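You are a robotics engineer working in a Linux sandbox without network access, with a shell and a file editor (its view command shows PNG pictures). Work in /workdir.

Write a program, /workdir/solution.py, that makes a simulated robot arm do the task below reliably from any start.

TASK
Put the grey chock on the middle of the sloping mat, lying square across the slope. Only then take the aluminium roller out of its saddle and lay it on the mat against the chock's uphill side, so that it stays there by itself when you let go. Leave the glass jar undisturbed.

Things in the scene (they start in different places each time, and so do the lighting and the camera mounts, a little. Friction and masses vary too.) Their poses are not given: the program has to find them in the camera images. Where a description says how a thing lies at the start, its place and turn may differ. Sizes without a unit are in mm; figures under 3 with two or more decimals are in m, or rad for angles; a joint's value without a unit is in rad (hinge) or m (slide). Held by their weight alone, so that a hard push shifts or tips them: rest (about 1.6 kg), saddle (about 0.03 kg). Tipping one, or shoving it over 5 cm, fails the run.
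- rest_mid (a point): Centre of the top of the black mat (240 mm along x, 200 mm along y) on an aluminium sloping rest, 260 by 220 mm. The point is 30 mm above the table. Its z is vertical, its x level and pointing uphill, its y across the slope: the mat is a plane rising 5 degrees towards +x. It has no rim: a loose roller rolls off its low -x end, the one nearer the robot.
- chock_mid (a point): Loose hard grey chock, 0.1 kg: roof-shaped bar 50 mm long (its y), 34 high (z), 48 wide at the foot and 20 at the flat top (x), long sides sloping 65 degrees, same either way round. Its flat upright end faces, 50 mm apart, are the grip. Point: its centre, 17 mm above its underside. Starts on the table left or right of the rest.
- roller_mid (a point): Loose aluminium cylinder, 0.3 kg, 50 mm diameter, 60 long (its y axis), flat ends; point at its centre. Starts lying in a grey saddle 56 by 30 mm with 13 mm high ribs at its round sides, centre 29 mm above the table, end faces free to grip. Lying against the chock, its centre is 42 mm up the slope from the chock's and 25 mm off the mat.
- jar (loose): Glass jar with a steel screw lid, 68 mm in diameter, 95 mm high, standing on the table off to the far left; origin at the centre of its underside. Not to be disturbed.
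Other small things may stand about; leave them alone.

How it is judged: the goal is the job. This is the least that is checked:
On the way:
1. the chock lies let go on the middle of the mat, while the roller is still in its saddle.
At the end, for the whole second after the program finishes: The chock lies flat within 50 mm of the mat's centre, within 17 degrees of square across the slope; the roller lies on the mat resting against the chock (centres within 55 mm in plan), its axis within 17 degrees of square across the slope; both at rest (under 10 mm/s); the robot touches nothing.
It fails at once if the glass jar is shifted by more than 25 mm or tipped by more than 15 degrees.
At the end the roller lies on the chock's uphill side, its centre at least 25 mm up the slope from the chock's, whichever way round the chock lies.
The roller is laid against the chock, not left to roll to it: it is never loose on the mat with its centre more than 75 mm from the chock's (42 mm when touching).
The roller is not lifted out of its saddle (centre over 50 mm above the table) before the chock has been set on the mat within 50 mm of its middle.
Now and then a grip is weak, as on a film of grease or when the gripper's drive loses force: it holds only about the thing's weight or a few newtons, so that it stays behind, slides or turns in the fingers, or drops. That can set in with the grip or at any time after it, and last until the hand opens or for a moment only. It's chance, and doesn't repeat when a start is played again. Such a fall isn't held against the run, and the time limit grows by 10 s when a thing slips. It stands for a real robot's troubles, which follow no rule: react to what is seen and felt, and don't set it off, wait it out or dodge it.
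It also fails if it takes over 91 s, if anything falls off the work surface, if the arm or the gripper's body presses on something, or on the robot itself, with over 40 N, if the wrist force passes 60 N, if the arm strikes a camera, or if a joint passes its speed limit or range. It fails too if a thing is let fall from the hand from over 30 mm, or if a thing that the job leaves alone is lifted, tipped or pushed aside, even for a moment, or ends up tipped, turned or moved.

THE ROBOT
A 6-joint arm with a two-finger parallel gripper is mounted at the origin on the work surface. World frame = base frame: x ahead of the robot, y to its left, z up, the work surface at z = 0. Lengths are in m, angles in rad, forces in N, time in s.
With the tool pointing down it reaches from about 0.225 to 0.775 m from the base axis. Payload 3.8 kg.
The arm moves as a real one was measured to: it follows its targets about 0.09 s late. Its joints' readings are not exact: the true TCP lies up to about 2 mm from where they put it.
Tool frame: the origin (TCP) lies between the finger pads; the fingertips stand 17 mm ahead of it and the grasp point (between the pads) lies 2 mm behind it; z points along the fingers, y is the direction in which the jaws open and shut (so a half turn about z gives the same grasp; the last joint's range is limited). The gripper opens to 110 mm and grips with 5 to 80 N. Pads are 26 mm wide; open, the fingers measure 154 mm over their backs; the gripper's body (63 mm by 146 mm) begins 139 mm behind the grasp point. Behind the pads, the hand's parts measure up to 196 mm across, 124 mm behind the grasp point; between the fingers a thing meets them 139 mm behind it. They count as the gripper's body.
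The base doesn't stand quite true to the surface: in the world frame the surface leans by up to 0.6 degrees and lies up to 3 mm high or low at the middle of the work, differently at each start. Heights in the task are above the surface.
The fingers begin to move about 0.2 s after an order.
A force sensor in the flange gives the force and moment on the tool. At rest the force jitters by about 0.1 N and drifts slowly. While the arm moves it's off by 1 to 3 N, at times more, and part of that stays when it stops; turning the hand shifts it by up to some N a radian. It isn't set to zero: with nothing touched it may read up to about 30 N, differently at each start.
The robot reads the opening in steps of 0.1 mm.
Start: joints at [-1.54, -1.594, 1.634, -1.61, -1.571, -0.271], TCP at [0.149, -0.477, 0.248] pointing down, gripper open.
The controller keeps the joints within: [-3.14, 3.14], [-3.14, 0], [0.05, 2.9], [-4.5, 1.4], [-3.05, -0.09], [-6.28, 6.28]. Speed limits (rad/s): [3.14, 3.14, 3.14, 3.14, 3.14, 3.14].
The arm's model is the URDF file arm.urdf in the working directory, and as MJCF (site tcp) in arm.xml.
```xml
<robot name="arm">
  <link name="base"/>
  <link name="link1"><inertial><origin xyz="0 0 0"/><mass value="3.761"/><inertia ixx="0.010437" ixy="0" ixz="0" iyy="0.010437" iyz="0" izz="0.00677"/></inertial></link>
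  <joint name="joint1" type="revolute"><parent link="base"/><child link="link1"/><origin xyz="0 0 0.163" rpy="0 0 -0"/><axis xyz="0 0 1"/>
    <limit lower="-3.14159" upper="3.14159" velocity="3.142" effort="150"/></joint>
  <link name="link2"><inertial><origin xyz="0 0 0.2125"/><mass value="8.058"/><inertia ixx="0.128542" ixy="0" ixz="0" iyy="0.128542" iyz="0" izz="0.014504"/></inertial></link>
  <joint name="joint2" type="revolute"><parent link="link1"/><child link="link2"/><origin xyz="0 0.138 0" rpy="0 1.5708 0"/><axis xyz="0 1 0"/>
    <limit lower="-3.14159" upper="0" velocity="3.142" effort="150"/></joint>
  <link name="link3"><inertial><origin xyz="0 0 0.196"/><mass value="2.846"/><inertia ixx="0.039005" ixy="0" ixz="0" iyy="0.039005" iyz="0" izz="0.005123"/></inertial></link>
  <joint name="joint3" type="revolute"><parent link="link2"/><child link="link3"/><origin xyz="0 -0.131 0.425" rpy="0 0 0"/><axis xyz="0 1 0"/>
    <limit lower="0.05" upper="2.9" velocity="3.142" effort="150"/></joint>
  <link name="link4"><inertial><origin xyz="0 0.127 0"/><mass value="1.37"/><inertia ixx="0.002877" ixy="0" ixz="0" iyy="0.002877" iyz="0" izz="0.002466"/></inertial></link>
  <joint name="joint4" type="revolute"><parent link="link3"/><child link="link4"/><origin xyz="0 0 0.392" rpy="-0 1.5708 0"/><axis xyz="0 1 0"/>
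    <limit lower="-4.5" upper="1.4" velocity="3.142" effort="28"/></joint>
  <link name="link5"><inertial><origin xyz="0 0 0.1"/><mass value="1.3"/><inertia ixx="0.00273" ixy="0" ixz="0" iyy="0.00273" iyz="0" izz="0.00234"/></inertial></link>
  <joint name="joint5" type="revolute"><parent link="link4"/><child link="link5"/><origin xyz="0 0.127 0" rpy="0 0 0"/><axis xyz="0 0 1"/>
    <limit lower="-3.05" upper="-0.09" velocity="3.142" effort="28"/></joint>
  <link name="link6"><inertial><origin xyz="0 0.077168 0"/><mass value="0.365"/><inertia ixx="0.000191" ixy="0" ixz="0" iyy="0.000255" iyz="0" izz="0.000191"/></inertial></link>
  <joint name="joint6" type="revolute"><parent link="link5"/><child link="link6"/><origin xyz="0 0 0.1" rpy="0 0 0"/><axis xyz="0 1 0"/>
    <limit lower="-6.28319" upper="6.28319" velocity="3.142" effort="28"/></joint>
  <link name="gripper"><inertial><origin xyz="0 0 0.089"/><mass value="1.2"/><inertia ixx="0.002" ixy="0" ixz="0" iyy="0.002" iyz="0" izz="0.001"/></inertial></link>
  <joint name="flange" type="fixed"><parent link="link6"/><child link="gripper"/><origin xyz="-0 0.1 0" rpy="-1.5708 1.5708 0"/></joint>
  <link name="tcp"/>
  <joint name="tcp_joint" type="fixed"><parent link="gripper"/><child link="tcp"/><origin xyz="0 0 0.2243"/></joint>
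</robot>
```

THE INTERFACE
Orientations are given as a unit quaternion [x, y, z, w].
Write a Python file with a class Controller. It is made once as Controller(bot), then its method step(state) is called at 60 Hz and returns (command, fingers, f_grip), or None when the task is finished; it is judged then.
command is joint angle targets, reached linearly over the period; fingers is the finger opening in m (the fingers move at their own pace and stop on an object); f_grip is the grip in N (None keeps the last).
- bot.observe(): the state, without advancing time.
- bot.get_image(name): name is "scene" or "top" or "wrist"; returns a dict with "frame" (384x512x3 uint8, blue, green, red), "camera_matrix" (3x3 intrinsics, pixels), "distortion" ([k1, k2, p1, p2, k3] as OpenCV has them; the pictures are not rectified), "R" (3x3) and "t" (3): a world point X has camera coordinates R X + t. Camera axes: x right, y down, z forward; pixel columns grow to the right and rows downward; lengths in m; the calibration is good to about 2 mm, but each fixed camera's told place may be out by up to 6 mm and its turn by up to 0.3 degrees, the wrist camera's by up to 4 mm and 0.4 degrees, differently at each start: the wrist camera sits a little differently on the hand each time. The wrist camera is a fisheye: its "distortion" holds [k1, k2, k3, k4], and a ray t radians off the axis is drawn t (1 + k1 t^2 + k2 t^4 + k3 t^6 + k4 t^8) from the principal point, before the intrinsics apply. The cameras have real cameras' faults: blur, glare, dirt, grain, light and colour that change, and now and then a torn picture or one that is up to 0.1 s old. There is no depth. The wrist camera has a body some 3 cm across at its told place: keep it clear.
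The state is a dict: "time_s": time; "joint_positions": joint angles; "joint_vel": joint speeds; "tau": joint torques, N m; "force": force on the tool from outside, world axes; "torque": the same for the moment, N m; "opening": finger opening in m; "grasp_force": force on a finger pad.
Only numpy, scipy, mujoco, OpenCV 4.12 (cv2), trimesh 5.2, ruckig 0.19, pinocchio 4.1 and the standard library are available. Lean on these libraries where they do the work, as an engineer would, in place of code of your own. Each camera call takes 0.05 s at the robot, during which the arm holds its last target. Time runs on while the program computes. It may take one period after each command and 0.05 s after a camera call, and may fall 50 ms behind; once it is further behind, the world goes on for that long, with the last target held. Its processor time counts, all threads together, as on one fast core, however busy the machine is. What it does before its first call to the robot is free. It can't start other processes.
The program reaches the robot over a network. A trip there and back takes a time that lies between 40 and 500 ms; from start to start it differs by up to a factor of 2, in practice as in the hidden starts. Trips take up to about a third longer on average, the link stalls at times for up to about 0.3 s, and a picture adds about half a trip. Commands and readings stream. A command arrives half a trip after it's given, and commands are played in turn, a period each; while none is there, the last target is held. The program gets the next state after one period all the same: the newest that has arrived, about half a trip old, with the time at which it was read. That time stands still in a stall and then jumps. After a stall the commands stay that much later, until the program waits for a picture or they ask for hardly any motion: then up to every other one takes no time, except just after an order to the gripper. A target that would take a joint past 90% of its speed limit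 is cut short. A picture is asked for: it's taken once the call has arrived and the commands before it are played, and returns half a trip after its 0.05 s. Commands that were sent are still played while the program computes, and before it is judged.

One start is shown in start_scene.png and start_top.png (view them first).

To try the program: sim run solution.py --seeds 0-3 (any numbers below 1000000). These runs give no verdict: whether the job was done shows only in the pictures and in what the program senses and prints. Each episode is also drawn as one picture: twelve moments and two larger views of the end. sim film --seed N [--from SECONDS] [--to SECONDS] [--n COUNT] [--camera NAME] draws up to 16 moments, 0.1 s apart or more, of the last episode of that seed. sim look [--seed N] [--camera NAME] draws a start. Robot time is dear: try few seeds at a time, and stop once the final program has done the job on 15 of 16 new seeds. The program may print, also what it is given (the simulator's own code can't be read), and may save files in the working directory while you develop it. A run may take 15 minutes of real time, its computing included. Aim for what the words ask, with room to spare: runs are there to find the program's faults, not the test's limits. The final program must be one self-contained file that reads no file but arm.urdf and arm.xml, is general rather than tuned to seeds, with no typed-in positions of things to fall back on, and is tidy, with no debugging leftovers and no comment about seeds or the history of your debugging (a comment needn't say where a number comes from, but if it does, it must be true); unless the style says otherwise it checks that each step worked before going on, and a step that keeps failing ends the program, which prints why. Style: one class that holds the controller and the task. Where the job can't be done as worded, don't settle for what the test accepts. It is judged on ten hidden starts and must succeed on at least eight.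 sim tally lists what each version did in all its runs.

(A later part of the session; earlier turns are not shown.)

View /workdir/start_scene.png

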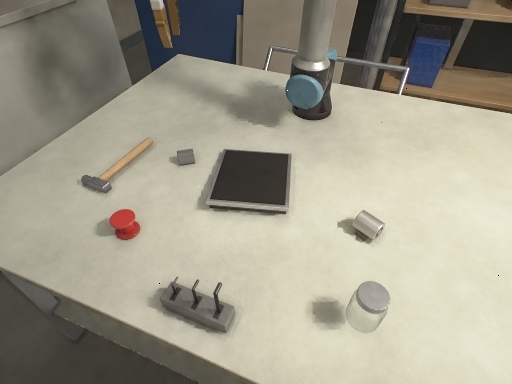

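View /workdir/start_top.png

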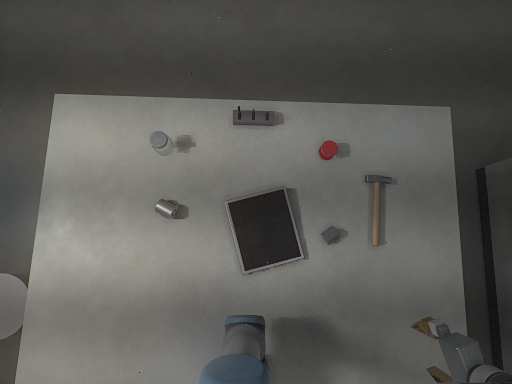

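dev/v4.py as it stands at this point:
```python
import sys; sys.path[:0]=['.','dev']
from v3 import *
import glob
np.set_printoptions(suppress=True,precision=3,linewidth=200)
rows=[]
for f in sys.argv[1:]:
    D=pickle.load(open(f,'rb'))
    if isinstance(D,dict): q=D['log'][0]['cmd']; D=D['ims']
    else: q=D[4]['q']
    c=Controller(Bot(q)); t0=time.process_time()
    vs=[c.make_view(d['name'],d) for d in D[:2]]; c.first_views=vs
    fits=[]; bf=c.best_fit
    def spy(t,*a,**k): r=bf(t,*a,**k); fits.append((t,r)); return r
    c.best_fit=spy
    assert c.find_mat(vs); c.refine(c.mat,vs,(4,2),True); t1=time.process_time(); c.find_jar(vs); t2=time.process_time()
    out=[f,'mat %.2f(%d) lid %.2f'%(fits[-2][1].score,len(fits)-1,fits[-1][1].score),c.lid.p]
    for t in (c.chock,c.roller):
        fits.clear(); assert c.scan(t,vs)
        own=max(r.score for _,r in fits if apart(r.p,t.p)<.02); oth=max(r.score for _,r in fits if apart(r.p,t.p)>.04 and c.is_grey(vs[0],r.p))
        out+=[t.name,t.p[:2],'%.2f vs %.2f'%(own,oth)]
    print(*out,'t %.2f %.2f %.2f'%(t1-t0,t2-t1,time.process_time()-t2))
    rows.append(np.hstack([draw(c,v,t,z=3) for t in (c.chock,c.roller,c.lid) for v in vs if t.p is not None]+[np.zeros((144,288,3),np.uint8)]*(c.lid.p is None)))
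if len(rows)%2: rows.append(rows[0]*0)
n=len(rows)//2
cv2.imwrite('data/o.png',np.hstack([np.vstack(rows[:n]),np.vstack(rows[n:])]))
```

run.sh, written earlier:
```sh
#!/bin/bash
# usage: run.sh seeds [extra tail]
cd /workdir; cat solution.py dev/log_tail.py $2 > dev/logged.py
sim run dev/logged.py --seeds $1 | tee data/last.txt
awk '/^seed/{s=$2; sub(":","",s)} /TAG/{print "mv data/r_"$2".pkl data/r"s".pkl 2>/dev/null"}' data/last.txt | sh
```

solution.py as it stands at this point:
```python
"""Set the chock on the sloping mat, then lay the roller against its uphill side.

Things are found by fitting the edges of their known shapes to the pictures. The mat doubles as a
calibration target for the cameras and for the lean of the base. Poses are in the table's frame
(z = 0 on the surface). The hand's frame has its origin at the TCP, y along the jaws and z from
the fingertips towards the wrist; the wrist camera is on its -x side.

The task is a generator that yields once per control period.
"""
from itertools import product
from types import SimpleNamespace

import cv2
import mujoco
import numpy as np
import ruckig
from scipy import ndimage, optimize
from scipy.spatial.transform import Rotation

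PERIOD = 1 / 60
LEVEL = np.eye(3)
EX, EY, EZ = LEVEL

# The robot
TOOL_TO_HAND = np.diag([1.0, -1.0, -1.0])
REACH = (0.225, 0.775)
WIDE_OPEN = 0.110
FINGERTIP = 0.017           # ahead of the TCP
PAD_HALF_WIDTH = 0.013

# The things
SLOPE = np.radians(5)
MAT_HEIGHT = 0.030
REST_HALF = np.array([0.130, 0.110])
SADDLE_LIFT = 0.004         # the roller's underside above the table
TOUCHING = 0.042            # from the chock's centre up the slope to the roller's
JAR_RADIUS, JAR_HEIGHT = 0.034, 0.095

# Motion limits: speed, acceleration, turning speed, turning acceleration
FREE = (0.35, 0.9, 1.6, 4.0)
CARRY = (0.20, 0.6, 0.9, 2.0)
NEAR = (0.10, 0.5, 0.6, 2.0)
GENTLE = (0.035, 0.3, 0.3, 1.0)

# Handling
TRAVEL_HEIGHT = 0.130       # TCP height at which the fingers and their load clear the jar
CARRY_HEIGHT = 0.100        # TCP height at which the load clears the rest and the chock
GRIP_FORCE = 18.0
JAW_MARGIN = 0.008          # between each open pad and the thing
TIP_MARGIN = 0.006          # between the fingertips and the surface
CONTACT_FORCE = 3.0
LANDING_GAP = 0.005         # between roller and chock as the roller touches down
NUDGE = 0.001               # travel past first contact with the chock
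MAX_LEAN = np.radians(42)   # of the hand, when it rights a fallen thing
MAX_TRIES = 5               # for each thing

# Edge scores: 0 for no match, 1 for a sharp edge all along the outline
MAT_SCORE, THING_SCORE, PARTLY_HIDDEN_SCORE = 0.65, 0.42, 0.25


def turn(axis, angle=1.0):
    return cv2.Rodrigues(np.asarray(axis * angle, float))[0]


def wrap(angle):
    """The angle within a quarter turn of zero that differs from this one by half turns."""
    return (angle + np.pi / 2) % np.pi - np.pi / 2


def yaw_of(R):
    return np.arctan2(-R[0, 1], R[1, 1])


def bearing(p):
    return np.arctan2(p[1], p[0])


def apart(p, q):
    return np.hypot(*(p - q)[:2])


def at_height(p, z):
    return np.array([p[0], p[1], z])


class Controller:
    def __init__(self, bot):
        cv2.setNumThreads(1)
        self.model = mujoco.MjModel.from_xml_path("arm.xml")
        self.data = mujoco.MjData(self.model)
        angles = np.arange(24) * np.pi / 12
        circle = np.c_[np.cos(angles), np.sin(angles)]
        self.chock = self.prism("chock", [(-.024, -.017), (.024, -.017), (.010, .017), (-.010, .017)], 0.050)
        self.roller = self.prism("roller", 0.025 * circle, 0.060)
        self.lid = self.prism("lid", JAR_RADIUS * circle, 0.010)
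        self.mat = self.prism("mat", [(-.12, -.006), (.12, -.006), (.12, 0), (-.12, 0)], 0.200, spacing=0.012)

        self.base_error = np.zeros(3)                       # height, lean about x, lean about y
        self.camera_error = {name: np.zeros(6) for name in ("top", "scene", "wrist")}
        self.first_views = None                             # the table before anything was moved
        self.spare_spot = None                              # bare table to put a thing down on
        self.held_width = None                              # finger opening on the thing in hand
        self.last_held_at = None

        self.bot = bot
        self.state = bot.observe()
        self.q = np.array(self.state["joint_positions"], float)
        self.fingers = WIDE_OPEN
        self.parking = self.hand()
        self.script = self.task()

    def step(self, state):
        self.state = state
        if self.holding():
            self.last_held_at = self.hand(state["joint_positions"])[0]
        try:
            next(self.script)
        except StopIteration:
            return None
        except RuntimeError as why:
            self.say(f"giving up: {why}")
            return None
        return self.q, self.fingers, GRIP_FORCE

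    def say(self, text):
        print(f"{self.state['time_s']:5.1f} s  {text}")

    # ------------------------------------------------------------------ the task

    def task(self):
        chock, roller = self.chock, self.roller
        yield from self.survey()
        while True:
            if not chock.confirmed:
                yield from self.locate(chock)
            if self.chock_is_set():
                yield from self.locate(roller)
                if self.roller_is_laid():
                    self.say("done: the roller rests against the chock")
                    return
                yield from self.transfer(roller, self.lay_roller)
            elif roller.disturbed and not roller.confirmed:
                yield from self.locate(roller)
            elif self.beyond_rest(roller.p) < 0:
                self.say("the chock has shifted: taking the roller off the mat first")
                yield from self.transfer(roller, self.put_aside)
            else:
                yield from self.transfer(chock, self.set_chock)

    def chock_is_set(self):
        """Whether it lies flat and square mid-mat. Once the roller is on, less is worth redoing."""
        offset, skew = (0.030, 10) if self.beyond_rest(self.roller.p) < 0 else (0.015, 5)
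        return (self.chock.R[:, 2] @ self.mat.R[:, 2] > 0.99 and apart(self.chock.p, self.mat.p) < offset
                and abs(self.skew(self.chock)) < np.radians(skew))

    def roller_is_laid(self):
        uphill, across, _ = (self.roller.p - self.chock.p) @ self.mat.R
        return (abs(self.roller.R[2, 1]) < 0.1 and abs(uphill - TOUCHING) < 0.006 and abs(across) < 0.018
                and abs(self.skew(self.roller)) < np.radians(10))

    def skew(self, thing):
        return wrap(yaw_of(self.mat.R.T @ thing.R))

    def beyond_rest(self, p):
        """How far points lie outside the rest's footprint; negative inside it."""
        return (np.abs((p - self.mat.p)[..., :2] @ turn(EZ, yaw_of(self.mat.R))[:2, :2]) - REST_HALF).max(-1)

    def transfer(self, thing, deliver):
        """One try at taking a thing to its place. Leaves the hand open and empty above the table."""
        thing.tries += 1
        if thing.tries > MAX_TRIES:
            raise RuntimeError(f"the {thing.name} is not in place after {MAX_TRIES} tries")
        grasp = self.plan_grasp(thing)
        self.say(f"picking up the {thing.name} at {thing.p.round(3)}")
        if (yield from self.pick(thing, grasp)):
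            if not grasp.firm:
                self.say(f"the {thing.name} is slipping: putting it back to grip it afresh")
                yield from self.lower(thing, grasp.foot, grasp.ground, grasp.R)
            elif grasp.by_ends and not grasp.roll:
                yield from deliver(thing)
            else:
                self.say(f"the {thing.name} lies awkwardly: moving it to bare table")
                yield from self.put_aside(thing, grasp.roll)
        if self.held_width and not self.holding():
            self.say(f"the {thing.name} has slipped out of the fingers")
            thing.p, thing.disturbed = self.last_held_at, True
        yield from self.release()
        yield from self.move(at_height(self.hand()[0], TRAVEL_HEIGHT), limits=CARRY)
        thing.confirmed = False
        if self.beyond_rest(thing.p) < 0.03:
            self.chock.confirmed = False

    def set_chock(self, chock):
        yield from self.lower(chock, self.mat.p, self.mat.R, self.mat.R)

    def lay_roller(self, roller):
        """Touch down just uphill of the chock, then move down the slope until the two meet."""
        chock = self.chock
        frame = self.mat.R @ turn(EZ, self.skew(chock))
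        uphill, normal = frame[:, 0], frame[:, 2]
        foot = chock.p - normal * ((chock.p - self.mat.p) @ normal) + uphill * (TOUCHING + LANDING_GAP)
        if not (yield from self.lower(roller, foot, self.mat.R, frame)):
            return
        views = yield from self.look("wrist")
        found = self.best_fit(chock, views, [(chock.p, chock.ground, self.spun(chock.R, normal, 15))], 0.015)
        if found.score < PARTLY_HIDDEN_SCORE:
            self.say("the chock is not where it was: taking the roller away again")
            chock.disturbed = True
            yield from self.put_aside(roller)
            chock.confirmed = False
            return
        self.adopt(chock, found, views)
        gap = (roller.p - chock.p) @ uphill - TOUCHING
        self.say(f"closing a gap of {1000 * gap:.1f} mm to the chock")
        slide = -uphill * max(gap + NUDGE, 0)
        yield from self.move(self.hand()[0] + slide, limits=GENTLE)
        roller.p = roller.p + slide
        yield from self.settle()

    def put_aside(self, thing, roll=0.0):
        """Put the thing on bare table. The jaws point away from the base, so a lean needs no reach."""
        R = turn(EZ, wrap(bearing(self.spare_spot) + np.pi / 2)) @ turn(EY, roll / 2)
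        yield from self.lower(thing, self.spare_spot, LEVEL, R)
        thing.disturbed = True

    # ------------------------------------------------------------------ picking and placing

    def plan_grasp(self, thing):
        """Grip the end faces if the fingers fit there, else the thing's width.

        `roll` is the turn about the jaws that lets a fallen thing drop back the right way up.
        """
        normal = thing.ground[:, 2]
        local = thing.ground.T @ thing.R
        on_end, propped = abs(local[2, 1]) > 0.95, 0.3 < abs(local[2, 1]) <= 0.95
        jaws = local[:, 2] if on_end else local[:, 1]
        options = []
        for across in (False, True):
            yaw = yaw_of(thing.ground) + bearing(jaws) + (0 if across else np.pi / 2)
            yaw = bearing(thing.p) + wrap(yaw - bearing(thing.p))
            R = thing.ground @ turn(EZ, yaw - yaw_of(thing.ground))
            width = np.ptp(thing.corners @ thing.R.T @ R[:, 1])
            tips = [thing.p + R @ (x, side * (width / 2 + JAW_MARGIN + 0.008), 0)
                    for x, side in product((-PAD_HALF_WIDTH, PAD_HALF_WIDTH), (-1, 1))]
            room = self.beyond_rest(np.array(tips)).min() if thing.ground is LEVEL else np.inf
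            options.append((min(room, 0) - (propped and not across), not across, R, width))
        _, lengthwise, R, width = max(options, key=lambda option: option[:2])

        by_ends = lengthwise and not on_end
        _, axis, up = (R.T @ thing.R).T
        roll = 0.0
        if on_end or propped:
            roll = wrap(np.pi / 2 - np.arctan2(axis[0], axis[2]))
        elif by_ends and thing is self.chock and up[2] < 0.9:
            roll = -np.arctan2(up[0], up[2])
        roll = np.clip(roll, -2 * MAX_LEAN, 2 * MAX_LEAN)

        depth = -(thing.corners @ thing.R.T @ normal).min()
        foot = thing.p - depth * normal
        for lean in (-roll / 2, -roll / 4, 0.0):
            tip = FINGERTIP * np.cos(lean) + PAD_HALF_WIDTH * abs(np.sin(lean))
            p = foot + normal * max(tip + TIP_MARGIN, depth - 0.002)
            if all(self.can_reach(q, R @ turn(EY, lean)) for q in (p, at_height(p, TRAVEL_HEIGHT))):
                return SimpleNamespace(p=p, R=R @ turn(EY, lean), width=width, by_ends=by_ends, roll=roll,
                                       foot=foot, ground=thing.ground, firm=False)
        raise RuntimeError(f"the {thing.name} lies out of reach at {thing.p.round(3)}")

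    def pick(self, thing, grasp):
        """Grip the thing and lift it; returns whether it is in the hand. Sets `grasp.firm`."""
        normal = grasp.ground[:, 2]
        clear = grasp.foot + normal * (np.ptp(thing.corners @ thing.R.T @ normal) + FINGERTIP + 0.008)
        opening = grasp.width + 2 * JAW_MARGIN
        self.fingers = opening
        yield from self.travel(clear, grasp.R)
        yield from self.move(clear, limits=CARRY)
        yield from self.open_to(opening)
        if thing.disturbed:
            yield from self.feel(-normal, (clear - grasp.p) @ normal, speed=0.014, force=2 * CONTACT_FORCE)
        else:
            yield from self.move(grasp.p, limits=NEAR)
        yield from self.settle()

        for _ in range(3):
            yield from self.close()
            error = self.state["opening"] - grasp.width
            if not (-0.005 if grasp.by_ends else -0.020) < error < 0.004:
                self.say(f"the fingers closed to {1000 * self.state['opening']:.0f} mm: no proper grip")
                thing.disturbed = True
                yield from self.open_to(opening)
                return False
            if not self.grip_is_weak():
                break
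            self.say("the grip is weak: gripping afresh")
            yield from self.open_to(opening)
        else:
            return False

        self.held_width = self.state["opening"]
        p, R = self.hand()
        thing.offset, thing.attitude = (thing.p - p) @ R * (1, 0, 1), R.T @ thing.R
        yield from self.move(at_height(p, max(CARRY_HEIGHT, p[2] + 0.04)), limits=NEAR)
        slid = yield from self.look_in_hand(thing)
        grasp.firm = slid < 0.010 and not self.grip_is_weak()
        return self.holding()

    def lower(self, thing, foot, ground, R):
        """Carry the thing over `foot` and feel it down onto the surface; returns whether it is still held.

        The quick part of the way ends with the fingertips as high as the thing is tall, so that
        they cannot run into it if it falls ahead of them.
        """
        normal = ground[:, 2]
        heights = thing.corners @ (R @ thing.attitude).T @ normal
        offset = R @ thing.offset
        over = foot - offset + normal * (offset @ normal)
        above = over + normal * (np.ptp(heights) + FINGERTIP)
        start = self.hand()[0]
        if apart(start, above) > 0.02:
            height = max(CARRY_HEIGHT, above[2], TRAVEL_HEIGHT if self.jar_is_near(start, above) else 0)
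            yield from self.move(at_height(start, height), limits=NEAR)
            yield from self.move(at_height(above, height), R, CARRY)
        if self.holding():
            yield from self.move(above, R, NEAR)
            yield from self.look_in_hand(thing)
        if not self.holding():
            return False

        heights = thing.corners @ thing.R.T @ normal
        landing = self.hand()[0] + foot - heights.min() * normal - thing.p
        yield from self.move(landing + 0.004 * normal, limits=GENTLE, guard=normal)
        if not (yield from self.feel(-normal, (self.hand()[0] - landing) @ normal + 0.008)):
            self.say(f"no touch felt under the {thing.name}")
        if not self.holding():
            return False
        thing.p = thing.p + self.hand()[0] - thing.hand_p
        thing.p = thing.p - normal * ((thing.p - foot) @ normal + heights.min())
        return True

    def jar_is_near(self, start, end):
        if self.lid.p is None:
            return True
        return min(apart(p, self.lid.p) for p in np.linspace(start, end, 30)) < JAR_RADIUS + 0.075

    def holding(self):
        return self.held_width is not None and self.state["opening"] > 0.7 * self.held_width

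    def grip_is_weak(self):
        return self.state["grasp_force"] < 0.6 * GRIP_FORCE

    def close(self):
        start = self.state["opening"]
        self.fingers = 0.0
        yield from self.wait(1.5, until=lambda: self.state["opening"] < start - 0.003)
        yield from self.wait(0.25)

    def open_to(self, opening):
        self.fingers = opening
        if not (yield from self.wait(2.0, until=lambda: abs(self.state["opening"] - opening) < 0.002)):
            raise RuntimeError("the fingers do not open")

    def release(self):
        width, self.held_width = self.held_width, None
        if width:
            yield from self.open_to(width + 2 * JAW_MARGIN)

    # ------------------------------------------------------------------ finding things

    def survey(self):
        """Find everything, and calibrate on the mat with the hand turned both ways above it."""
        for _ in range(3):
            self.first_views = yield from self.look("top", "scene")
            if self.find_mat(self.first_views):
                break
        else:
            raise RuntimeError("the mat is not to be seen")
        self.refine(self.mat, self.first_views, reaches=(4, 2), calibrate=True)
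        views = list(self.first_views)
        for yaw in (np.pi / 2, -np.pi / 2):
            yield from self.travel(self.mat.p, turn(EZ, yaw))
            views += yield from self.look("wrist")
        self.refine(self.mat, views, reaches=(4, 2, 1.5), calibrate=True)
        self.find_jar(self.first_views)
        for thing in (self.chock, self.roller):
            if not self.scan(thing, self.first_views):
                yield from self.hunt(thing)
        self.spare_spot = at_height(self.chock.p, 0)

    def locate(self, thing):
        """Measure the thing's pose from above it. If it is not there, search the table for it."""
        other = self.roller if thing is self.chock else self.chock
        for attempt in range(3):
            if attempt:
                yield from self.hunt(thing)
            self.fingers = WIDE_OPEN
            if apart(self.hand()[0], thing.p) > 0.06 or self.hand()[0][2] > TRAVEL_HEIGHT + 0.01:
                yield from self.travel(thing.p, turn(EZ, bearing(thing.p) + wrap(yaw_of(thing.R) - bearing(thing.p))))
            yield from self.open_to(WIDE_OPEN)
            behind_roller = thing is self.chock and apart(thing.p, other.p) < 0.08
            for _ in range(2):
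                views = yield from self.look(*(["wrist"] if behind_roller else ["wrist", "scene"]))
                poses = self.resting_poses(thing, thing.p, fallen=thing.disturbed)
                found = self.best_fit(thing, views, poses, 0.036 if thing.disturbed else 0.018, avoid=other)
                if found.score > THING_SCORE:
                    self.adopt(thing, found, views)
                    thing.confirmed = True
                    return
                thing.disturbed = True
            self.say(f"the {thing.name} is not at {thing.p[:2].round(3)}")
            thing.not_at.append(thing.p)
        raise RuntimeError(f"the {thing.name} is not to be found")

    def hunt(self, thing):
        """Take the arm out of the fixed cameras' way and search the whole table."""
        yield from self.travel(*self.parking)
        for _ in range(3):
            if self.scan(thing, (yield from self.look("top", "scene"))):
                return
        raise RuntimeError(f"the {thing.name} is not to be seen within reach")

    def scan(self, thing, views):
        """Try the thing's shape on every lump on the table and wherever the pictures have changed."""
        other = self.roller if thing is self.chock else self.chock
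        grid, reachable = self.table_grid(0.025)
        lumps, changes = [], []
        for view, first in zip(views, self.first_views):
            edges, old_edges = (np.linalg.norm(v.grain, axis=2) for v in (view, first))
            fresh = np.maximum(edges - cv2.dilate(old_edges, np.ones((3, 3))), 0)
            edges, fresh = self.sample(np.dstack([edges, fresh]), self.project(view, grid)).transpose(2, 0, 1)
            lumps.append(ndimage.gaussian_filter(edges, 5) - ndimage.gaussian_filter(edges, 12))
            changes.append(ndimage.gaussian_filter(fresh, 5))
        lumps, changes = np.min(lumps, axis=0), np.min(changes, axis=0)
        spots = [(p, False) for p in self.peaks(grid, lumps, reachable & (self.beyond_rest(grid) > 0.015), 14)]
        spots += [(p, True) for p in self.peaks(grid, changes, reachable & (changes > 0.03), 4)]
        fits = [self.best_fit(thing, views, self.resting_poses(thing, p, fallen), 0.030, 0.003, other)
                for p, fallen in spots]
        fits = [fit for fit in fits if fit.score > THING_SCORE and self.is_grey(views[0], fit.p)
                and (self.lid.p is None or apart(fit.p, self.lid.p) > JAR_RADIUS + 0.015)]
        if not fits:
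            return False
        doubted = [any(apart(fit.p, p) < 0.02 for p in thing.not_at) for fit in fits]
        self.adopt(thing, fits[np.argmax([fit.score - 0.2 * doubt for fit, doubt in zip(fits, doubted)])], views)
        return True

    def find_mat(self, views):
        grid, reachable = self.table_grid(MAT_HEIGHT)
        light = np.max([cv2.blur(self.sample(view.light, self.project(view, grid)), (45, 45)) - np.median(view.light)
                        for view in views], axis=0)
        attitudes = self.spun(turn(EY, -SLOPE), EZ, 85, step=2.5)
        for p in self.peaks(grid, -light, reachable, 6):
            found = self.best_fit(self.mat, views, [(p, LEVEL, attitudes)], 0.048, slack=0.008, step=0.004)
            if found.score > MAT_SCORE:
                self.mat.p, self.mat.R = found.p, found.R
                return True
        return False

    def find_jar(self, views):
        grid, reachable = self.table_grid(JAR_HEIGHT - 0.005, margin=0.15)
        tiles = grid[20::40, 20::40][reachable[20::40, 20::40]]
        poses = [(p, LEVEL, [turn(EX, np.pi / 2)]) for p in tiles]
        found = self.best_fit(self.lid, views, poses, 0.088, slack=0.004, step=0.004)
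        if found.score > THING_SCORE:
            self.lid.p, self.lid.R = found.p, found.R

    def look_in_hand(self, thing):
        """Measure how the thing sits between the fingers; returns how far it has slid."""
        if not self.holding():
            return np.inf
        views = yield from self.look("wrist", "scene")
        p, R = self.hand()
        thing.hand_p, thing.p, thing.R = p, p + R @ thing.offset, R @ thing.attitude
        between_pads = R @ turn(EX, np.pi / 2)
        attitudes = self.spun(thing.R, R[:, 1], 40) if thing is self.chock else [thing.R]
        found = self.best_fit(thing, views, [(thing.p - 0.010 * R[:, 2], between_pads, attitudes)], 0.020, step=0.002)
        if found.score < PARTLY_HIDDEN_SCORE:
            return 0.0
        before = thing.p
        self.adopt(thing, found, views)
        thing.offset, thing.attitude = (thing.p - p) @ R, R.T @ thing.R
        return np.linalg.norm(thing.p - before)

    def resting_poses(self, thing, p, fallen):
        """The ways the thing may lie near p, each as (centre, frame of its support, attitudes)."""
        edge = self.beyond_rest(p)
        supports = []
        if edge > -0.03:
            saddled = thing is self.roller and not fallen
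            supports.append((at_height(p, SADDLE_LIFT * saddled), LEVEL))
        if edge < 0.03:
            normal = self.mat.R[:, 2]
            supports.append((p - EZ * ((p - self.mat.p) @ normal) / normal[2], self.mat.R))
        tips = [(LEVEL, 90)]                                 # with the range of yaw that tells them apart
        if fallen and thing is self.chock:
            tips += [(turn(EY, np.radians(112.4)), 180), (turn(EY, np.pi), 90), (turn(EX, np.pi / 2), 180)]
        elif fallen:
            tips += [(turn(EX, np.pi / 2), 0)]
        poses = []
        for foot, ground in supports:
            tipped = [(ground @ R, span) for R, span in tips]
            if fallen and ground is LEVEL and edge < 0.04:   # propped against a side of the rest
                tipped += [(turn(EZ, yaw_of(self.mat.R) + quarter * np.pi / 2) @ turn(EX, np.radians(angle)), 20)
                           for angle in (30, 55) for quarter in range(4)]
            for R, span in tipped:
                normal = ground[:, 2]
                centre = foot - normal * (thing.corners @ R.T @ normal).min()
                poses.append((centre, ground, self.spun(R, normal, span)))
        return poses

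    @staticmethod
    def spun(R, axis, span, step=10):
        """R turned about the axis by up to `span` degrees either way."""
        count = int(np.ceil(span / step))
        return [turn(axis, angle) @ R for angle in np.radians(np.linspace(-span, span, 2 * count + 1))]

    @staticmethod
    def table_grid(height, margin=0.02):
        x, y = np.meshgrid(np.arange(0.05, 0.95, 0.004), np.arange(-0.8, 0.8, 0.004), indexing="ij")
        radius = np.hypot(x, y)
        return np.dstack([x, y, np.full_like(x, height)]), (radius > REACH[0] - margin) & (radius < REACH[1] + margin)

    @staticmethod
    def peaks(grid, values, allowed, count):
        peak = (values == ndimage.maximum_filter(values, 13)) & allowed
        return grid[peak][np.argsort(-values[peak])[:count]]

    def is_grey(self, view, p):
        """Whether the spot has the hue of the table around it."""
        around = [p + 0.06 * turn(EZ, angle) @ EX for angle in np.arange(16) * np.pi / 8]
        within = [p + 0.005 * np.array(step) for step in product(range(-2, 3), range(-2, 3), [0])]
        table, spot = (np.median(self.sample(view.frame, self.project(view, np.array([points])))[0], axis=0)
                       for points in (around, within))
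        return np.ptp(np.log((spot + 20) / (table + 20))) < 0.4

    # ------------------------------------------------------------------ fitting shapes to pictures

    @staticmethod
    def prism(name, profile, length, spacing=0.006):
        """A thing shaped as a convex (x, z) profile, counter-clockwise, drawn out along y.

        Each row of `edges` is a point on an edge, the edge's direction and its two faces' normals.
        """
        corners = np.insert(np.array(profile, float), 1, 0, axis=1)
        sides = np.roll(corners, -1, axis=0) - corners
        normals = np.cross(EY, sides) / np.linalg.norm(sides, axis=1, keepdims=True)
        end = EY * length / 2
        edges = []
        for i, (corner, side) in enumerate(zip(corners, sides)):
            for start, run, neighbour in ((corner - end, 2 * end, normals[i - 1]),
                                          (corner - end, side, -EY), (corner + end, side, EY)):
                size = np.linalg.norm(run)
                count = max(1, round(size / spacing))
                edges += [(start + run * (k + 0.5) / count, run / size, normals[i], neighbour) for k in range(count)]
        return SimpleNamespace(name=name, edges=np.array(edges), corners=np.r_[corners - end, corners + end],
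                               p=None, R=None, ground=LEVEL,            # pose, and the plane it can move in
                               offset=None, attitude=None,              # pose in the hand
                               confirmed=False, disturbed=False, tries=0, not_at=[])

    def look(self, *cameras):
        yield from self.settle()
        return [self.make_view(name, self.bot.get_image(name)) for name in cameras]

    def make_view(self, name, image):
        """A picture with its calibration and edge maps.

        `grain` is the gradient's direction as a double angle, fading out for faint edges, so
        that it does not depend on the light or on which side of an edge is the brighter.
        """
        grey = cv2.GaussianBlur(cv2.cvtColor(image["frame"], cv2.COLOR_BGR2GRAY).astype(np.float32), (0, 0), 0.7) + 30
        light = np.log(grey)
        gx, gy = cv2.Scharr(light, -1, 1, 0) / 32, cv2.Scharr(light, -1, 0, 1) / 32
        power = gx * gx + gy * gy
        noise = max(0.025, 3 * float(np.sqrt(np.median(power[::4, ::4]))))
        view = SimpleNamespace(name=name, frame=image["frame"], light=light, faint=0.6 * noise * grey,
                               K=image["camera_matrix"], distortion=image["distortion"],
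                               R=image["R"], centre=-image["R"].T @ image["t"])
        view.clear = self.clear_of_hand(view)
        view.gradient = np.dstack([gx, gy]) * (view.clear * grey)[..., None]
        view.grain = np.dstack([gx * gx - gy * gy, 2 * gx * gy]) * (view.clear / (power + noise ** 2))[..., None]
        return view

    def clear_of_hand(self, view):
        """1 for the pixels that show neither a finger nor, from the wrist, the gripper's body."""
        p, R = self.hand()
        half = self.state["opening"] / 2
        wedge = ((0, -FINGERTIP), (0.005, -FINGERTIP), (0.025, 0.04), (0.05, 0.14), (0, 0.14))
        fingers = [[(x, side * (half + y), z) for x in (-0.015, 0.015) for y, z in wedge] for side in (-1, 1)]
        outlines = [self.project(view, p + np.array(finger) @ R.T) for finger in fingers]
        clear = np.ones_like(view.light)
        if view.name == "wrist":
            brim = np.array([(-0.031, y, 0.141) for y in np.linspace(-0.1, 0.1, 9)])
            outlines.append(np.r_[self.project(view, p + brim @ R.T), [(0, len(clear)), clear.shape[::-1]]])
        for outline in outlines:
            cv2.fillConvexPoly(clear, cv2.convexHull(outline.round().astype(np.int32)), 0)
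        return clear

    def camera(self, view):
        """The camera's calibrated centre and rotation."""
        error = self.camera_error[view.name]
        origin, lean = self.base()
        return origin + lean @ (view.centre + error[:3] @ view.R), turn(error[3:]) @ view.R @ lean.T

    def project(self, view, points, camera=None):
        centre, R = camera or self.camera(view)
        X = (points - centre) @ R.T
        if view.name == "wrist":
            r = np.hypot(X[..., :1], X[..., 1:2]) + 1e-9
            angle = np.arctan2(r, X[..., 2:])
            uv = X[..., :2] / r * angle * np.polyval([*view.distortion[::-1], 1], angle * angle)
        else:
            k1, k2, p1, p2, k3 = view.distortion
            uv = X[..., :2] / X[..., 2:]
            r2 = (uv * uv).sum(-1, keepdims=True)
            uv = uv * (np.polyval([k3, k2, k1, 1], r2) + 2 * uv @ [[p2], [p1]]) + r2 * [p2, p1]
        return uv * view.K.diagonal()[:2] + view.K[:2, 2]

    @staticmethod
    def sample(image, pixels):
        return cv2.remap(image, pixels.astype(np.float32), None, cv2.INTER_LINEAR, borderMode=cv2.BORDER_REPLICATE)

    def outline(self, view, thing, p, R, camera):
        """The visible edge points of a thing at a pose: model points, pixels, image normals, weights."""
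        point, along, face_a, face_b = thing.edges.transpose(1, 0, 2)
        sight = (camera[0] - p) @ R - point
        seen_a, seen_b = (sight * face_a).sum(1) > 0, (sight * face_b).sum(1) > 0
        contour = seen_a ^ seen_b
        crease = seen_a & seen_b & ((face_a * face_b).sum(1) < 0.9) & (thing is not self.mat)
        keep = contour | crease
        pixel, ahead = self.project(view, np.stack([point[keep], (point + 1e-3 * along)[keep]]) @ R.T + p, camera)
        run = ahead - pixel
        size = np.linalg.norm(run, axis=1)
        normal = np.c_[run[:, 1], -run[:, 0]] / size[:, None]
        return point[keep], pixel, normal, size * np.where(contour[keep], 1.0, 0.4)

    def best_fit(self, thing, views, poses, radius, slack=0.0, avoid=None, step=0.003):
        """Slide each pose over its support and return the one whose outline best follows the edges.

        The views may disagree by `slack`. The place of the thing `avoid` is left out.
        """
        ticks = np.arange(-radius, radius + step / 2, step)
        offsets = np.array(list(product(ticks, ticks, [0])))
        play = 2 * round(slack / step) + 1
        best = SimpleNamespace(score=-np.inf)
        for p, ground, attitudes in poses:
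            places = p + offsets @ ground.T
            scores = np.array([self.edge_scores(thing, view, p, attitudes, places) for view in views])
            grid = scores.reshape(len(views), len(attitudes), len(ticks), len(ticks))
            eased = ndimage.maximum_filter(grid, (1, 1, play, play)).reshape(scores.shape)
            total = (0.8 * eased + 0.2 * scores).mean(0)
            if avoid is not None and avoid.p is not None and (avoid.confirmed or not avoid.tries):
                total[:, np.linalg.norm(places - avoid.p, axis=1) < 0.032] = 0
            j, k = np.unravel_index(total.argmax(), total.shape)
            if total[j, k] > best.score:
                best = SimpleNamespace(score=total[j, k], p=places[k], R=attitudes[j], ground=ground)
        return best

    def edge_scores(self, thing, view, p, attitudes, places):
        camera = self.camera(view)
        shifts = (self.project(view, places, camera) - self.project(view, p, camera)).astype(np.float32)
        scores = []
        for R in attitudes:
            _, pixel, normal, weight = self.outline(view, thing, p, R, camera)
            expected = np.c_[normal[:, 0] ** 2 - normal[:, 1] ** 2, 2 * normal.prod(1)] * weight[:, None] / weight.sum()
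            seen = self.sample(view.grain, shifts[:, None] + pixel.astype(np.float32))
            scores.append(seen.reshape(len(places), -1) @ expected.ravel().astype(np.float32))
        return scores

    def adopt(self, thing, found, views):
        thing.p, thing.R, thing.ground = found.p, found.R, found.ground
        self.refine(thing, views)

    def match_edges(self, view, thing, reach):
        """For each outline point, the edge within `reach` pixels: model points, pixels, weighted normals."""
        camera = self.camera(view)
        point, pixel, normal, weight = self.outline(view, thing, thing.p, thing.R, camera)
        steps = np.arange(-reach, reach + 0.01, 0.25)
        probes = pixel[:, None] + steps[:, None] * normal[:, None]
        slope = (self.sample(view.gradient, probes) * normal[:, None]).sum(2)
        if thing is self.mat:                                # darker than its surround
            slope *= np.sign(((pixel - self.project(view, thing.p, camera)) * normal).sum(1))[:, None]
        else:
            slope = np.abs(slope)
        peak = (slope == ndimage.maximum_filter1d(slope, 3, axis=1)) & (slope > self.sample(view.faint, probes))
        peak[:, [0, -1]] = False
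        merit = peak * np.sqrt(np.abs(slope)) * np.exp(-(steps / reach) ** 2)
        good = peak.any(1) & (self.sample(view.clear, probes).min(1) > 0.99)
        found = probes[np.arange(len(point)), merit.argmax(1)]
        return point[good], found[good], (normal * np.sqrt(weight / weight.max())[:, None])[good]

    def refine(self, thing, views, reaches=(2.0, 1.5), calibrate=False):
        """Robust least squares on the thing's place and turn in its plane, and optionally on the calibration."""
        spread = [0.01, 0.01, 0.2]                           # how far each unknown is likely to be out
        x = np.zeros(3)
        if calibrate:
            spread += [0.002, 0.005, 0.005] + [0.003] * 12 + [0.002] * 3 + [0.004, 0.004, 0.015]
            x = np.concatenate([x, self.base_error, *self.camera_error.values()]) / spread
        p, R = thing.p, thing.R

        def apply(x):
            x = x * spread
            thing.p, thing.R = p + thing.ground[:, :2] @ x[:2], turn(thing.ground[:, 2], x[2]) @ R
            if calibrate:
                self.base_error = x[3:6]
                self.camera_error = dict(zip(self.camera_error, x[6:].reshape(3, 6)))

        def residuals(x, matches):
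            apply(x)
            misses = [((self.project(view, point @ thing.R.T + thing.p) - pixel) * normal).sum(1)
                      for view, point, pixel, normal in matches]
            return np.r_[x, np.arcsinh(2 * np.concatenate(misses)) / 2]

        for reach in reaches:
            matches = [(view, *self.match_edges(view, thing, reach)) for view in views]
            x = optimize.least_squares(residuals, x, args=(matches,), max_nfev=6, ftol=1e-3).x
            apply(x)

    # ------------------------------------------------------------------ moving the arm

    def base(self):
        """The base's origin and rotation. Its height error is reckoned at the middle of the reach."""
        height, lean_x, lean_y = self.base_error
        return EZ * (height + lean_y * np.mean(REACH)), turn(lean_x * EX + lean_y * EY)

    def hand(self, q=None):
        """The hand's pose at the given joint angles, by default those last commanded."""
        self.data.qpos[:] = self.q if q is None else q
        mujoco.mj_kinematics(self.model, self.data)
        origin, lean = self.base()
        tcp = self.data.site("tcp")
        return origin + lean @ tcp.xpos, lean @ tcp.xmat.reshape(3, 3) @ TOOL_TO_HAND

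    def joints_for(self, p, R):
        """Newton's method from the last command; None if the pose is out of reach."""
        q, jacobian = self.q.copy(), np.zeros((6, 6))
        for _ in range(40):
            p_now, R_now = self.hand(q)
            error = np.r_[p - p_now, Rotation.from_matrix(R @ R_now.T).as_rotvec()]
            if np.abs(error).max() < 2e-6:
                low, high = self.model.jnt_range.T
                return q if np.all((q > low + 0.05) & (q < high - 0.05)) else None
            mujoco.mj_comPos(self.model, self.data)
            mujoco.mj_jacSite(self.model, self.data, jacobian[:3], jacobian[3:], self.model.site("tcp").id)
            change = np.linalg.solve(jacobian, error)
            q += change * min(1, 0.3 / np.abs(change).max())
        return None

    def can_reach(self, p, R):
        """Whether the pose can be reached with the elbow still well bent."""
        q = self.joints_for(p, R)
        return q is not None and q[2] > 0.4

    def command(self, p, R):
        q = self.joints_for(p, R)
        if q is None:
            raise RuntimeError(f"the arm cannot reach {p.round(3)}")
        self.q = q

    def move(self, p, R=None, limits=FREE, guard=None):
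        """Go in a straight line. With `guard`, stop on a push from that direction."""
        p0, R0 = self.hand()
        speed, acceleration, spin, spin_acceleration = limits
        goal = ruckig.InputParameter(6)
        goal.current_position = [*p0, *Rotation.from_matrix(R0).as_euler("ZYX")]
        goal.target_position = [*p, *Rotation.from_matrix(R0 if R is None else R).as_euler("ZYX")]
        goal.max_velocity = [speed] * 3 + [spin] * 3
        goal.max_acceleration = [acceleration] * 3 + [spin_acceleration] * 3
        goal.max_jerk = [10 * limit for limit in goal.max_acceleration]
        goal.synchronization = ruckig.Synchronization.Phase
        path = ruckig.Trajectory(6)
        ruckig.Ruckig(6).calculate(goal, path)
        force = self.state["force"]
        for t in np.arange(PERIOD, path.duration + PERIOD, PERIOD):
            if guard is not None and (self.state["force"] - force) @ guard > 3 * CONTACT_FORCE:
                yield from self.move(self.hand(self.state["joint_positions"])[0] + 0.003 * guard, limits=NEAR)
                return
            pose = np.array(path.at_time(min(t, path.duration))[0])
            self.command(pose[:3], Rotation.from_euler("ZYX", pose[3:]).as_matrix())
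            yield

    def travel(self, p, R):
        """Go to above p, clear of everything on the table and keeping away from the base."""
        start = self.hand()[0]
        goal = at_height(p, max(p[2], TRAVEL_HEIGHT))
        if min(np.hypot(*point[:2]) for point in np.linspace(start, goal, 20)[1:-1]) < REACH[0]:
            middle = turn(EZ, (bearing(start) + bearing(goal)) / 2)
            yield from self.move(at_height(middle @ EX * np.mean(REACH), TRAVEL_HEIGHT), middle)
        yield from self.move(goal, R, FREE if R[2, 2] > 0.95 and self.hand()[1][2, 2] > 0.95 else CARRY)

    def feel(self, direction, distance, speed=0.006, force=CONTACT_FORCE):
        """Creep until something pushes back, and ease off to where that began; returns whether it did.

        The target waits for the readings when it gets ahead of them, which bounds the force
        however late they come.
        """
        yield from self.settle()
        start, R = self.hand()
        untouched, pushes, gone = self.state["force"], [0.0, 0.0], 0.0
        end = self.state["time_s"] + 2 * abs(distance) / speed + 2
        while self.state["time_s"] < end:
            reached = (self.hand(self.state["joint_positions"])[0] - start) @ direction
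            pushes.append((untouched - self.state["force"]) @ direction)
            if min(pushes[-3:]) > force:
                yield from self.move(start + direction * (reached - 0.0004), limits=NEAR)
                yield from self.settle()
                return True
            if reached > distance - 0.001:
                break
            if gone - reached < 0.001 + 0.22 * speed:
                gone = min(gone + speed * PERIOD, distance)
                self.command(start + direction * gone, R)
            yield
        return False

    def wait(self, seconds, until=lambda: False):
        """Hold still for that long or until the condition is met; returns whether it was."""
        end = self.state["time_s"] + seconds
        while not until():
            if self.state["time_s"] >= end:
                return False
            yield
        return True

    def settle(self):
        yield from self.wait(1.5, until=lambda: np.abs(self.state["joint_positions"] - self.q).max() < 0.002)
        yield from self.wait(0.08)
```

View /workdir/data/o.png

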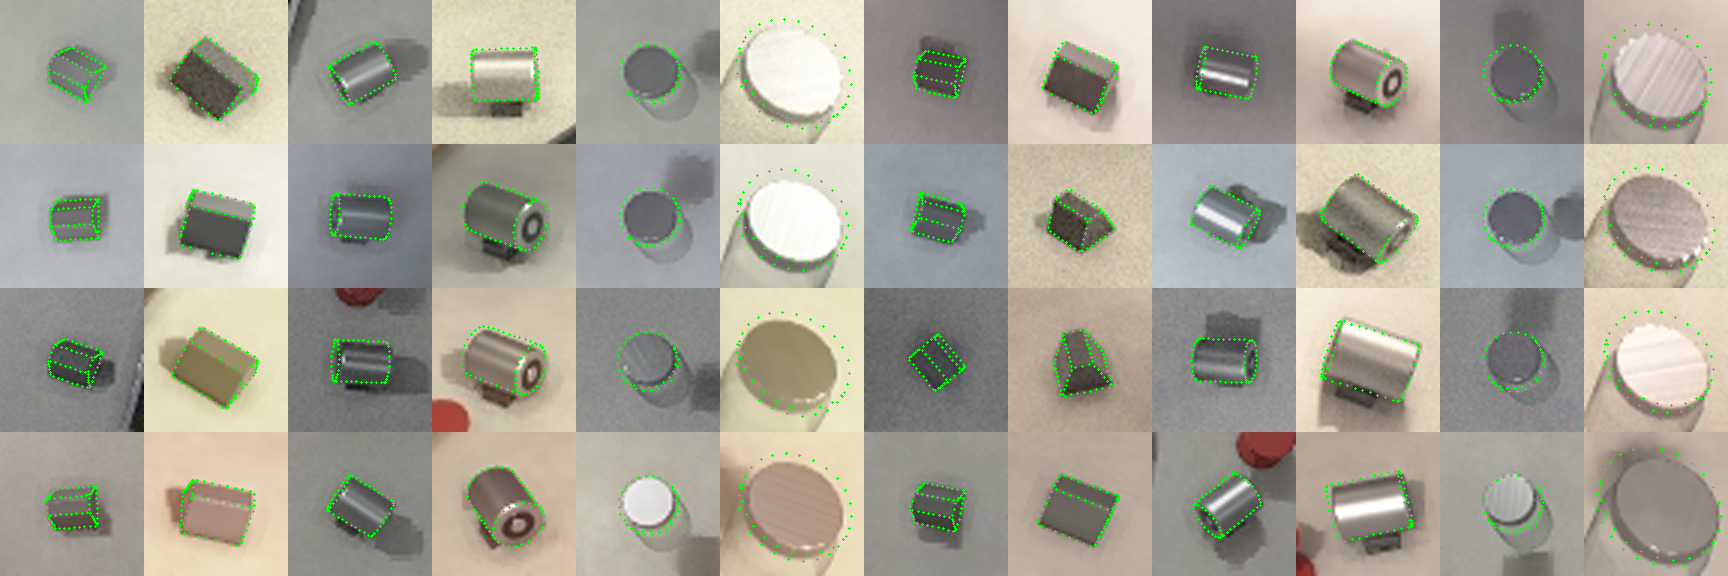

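```bash
cd /workdir; sed -i 's/self.prism("lid", JAR_RADIUS \* circle, 0.010)/self.prism("lid", 0.029 * circle, 0.010)/' solution.py; OMP_NUM_THREADS=1 python dev/v4.py data/g?.pkl | cut -c1-60; dev/run.sh 0,2,7
```

```text
data/g0.pkl mat 0.86(2) lid 0.70 [0.762 0.316 0.09 ] chock [
data/g1.pkl mat 0.91(1) lid 0.71 [0.726 0.268 0.09 ] chock [
data/g2.pkl mat 0.93(1) lid 0.62 [0.746 0.3   0.09 ] chock [
data/g3.pkl mat 0.92(1) lid 0.74 [0.778 0.272 0.09 ] chock [
data/g4.pkl mat 0.93(1) lid 0.56 [0.762 0.268 0.09 ] chock [
data/g5.pkl mat 0.94(1) lid 0.75 [0.73  0.308 0.09 ] chock [
data/g6.pkl mat 0.91(1) lid 0.56 [0.738 0.292 0.09 ] chock [
data/g7.pkl mat 0.94(1) lid 0.55 [0.786 0.288 0.09 ] chock [
seed 0: ran (42.65 s, 1.15 s of it while the program computed)
  peaks (forces smoothed over 0.04 s; joint_speed as a share of its limit): {'wrist_N': 19.39, 'joint_speed': 0.68}
  printed:
      6.2 s     [fit lid 0.68 [0.762 0.312 0.09 ]]
      6.2 s     [chock 0.68 [540.9 333.   17. ] yaw -28 up [0. 0. 1.]]
      6.2 s     [roller 0.58 [ 506.3 -196.2   29. ] yaw 29 up [0. 0. 1.]]
      9.1 s     [chock 0.69 [541.1 332.8  17. ] yaw -28 up [0. 0. 1.]]
      9.1 s  picking up the chock at [0.541 0.333 0.017]
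     13.6 s     [chock 0.44 inhand [ 0.4  0.  -5.2] turn 4 up [-0.1 -0.   1. ]]
     17.1 s     [fit chock 0.37 [ 0.574 -0.007  0.078]]
     17.1 s     [chock 0.37 inhand [ 0.1 -0.  -5.1] turn 6 up [-0.  0.  1.]]
     20.9 s     [feel True 7.3 of 12.0]
     23.1 s     [chock 0.77 mat[-1.1  1.  17. ] skew -1.0 up [0.1 0.  1. ]]
     25.3 s     [roller 0.52 [ 504.4 -198.    29. ] yaw 28 up [0. 0. 1.]]
     25.3 s  picking up the roller at [ 0.504 -0.198  0.029]
     30.4 s     [fit roller 0.43 [ 0.504 -0.198  0.098]]
     30.4 s     [roller 0.43 inhand [ 1.5 -0.  -2.8] turn 1 up [-0.  0.  1.]]
     33.0 s     [roller 0.47 inhand [-0.7 -0.  -5.8] turn -2 up [0.1 0.  1. ]]
     37.4 s     [feel True 10.0 of 12.0]
     37.5 s     [chock 0.72 mat[-2.   2.1 17. ] skew 0.5 up [ 0.1 -0.   1. ]]
     37.5 s  closing a gap of 6.0 mm to the chock
     40.4 s     [chock 0.73 mat[-3.   1.9 17. ] skew -1.1 up [0.1 0.  1. ]]
     40.7 s     [roller 0.76 mat[40.6  1.9 25. ] skew -0.0 up [0.1 0.  1. ]]
     40.7 s  done: the roller rests against the chock
    TAG 07885
seed 2: ran (41.83 s, 1.27 s of it while the program computed)
  peaks (forces smoothed over 0.04 s; joint_speed as a share of its limit): {'wrist_N': 21.51, 'joint_speed': 0.51}
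  printed:
      6.3 s     [fit lid 0.61 [0.742 0.296 0.09 ]]
      6.3 s     [chock 0.68 [568.7 269.7  17. ] yaw -18 up [0. 0. 1.]]
      6.3 s     [roller 0.62 [ 590.  -241.4   29. ] yaw -1 up [0. 0. 1.]]
      9.2 s     [chock 0.73 [568.9 269.4  17. ] yaw -18 up [0. 0. 1.]]
      9.2 s  picking up the chock at [0.569 0.269 0.017]
     13.7 s     [chock 0.51 inhand [-0.2  0.  -6.7] turn 0 up [-0. -0.  1.]]
     16.4 s     [fit chock 0.31 [0.571 0.076 0.052]]
     16.4 s     [chock 0.31 inhand [ -6.2   0.  -28.5] turn -45 up [0.8 0.  0.6]]
     20.1 s     [feel False 12.0 of 12.0]
     20.1 s  no touch felt under the chock
     21.9 s     [chock 0.68 mat[11.   1.6 17. ] skew 0.2 up [ 0.1 -0.   1. ]]
     24.2 s     [roller 0.51 [ 588.4 -242.9   29. ] yaw -4 up [0. 0. 1.]]
     24.2 s  picking up the roller at [ 0.588 -0.243  0.029]
     29.0 s     [fit roller 0.38 [ 0.588 -0.243  0.096]]
     29.0 s     [roller 0.38 inhand [ 0.1  0.  -3.4] turn 1 up [-0. -0.  1.]]
     32.3 s     [roller 0.45 inhand [-0.4 -0.  -3.2] turn 3 up [ 0. -0.  1.]]
     36.4 s     [feel True 6.7 of 12.0]
     36.5 s     [chock 0.76 mat[ 9.9  1.7 17. ] skew -1.2 up [0.1 0.  1. ]]
     36.5 s  closing a gap of 6.2 mm to the chock
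     39.5 s     [chock 0.58 mat[ 8.8  1.  17. ] skew -0.0 up [0.1 0.  1. ]]
     39.8 s     [roller 0.68 mat[51.1  2.6 25. ] skew 2.4 up [ 0.1 -0.   1. ]]
     39.8 s  done: the roller rests against the chock
    TAG 19752
seed 7: ran (39.33 s, 0.72 s of it while the program computed)
  peaks (forces smoothed over 0.04 s; joint_speed as a share of its limit): {'wrist_N': 15.04, 'joint_speed': 0.56}
  printed:
      6.0 s     [fit lid 0.54 [0.786 0.28  0.09 ]]
      6.0 s     [chock 0.78 [426.3 269.9  17. ] yaw -10 up [0. 0. 1.]]
      6.0 s     [roller 0.57 [ 648.4 -278.5   29. ] yaw 37 up [0. 0. 1.]]
      8.5 s     [chock 0.81 [426.4 269.5  17. ] yaw -10 up [0. 0. 1.]]
      8.5 s  picking up the chock at [0.426 0.27  0.017]
     13.0 s     [chock 0.53 inhand [-0.3  0.  -7.4] turn 2 up [-0. -0.  1.]]
     16.3 s     [fit chock 0.38 [ 0.653 -0.06   0.075]]
     16.3 s     [chock 0.38 inhand [-0.7  0.  -5.3] turn 10 up [-0.1 -0.   1. ]]
     20.1 s     [feel True 9.8 of 12.0]
     22.0 s     [chock 0.75 mat[ 0.4  1.  17. ] skew 0.7 up [ 0.1 -0.   1. ]]
     23.9 s     [roller 0.47 [ 647.  -279.6   29. ] yaw 38 up [0. 0. 1.]]
     23.9 s  picking up the roller at [ 0.647 -0.28   0.029]
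     28.2 s     [fit roller 0.37 [ 0.649 -0.278  0.096]]
     28.2 s     [roller 0.37 inhand [ 1.3 -0.  -4.2] turn 2 up [-0. -0.  1.]]
     30.7 s     [roller 0.48 inhand [-0.8 -0.  -5. ] turn 1 up [ 0.1 -0.   1. ]]
     34.5 s     [feel True 8.1 of 12.0]
     34.5 s     [chock 0.69 mat[-1.5  0.2 17. ] skew -0.6 up [0.1 0.  1. ]]
     34.5 s  closing a gap of 6.9 mm to the chock
     37.3 s     [chock 0.61 mat[-2.  -0.2 17. ] skew -0.2 up [0.1 0.  1. ]]
     37.5 s     [roller 0.68 mat[41.6  1.7 25. ] skew 2.8 up [ 0.1 -0.   1. ]]
     37.5 s  done: the roller rests against the chock
    TAG 03517
seed 0 drawn, picture: /workdir/pics/film_14_0.png
seed 2 drawn, picture: /workdir/pics/film_14_2.png
seed 7 drawn, picture: /workdir/pics/film_14_7.png
3 run
```

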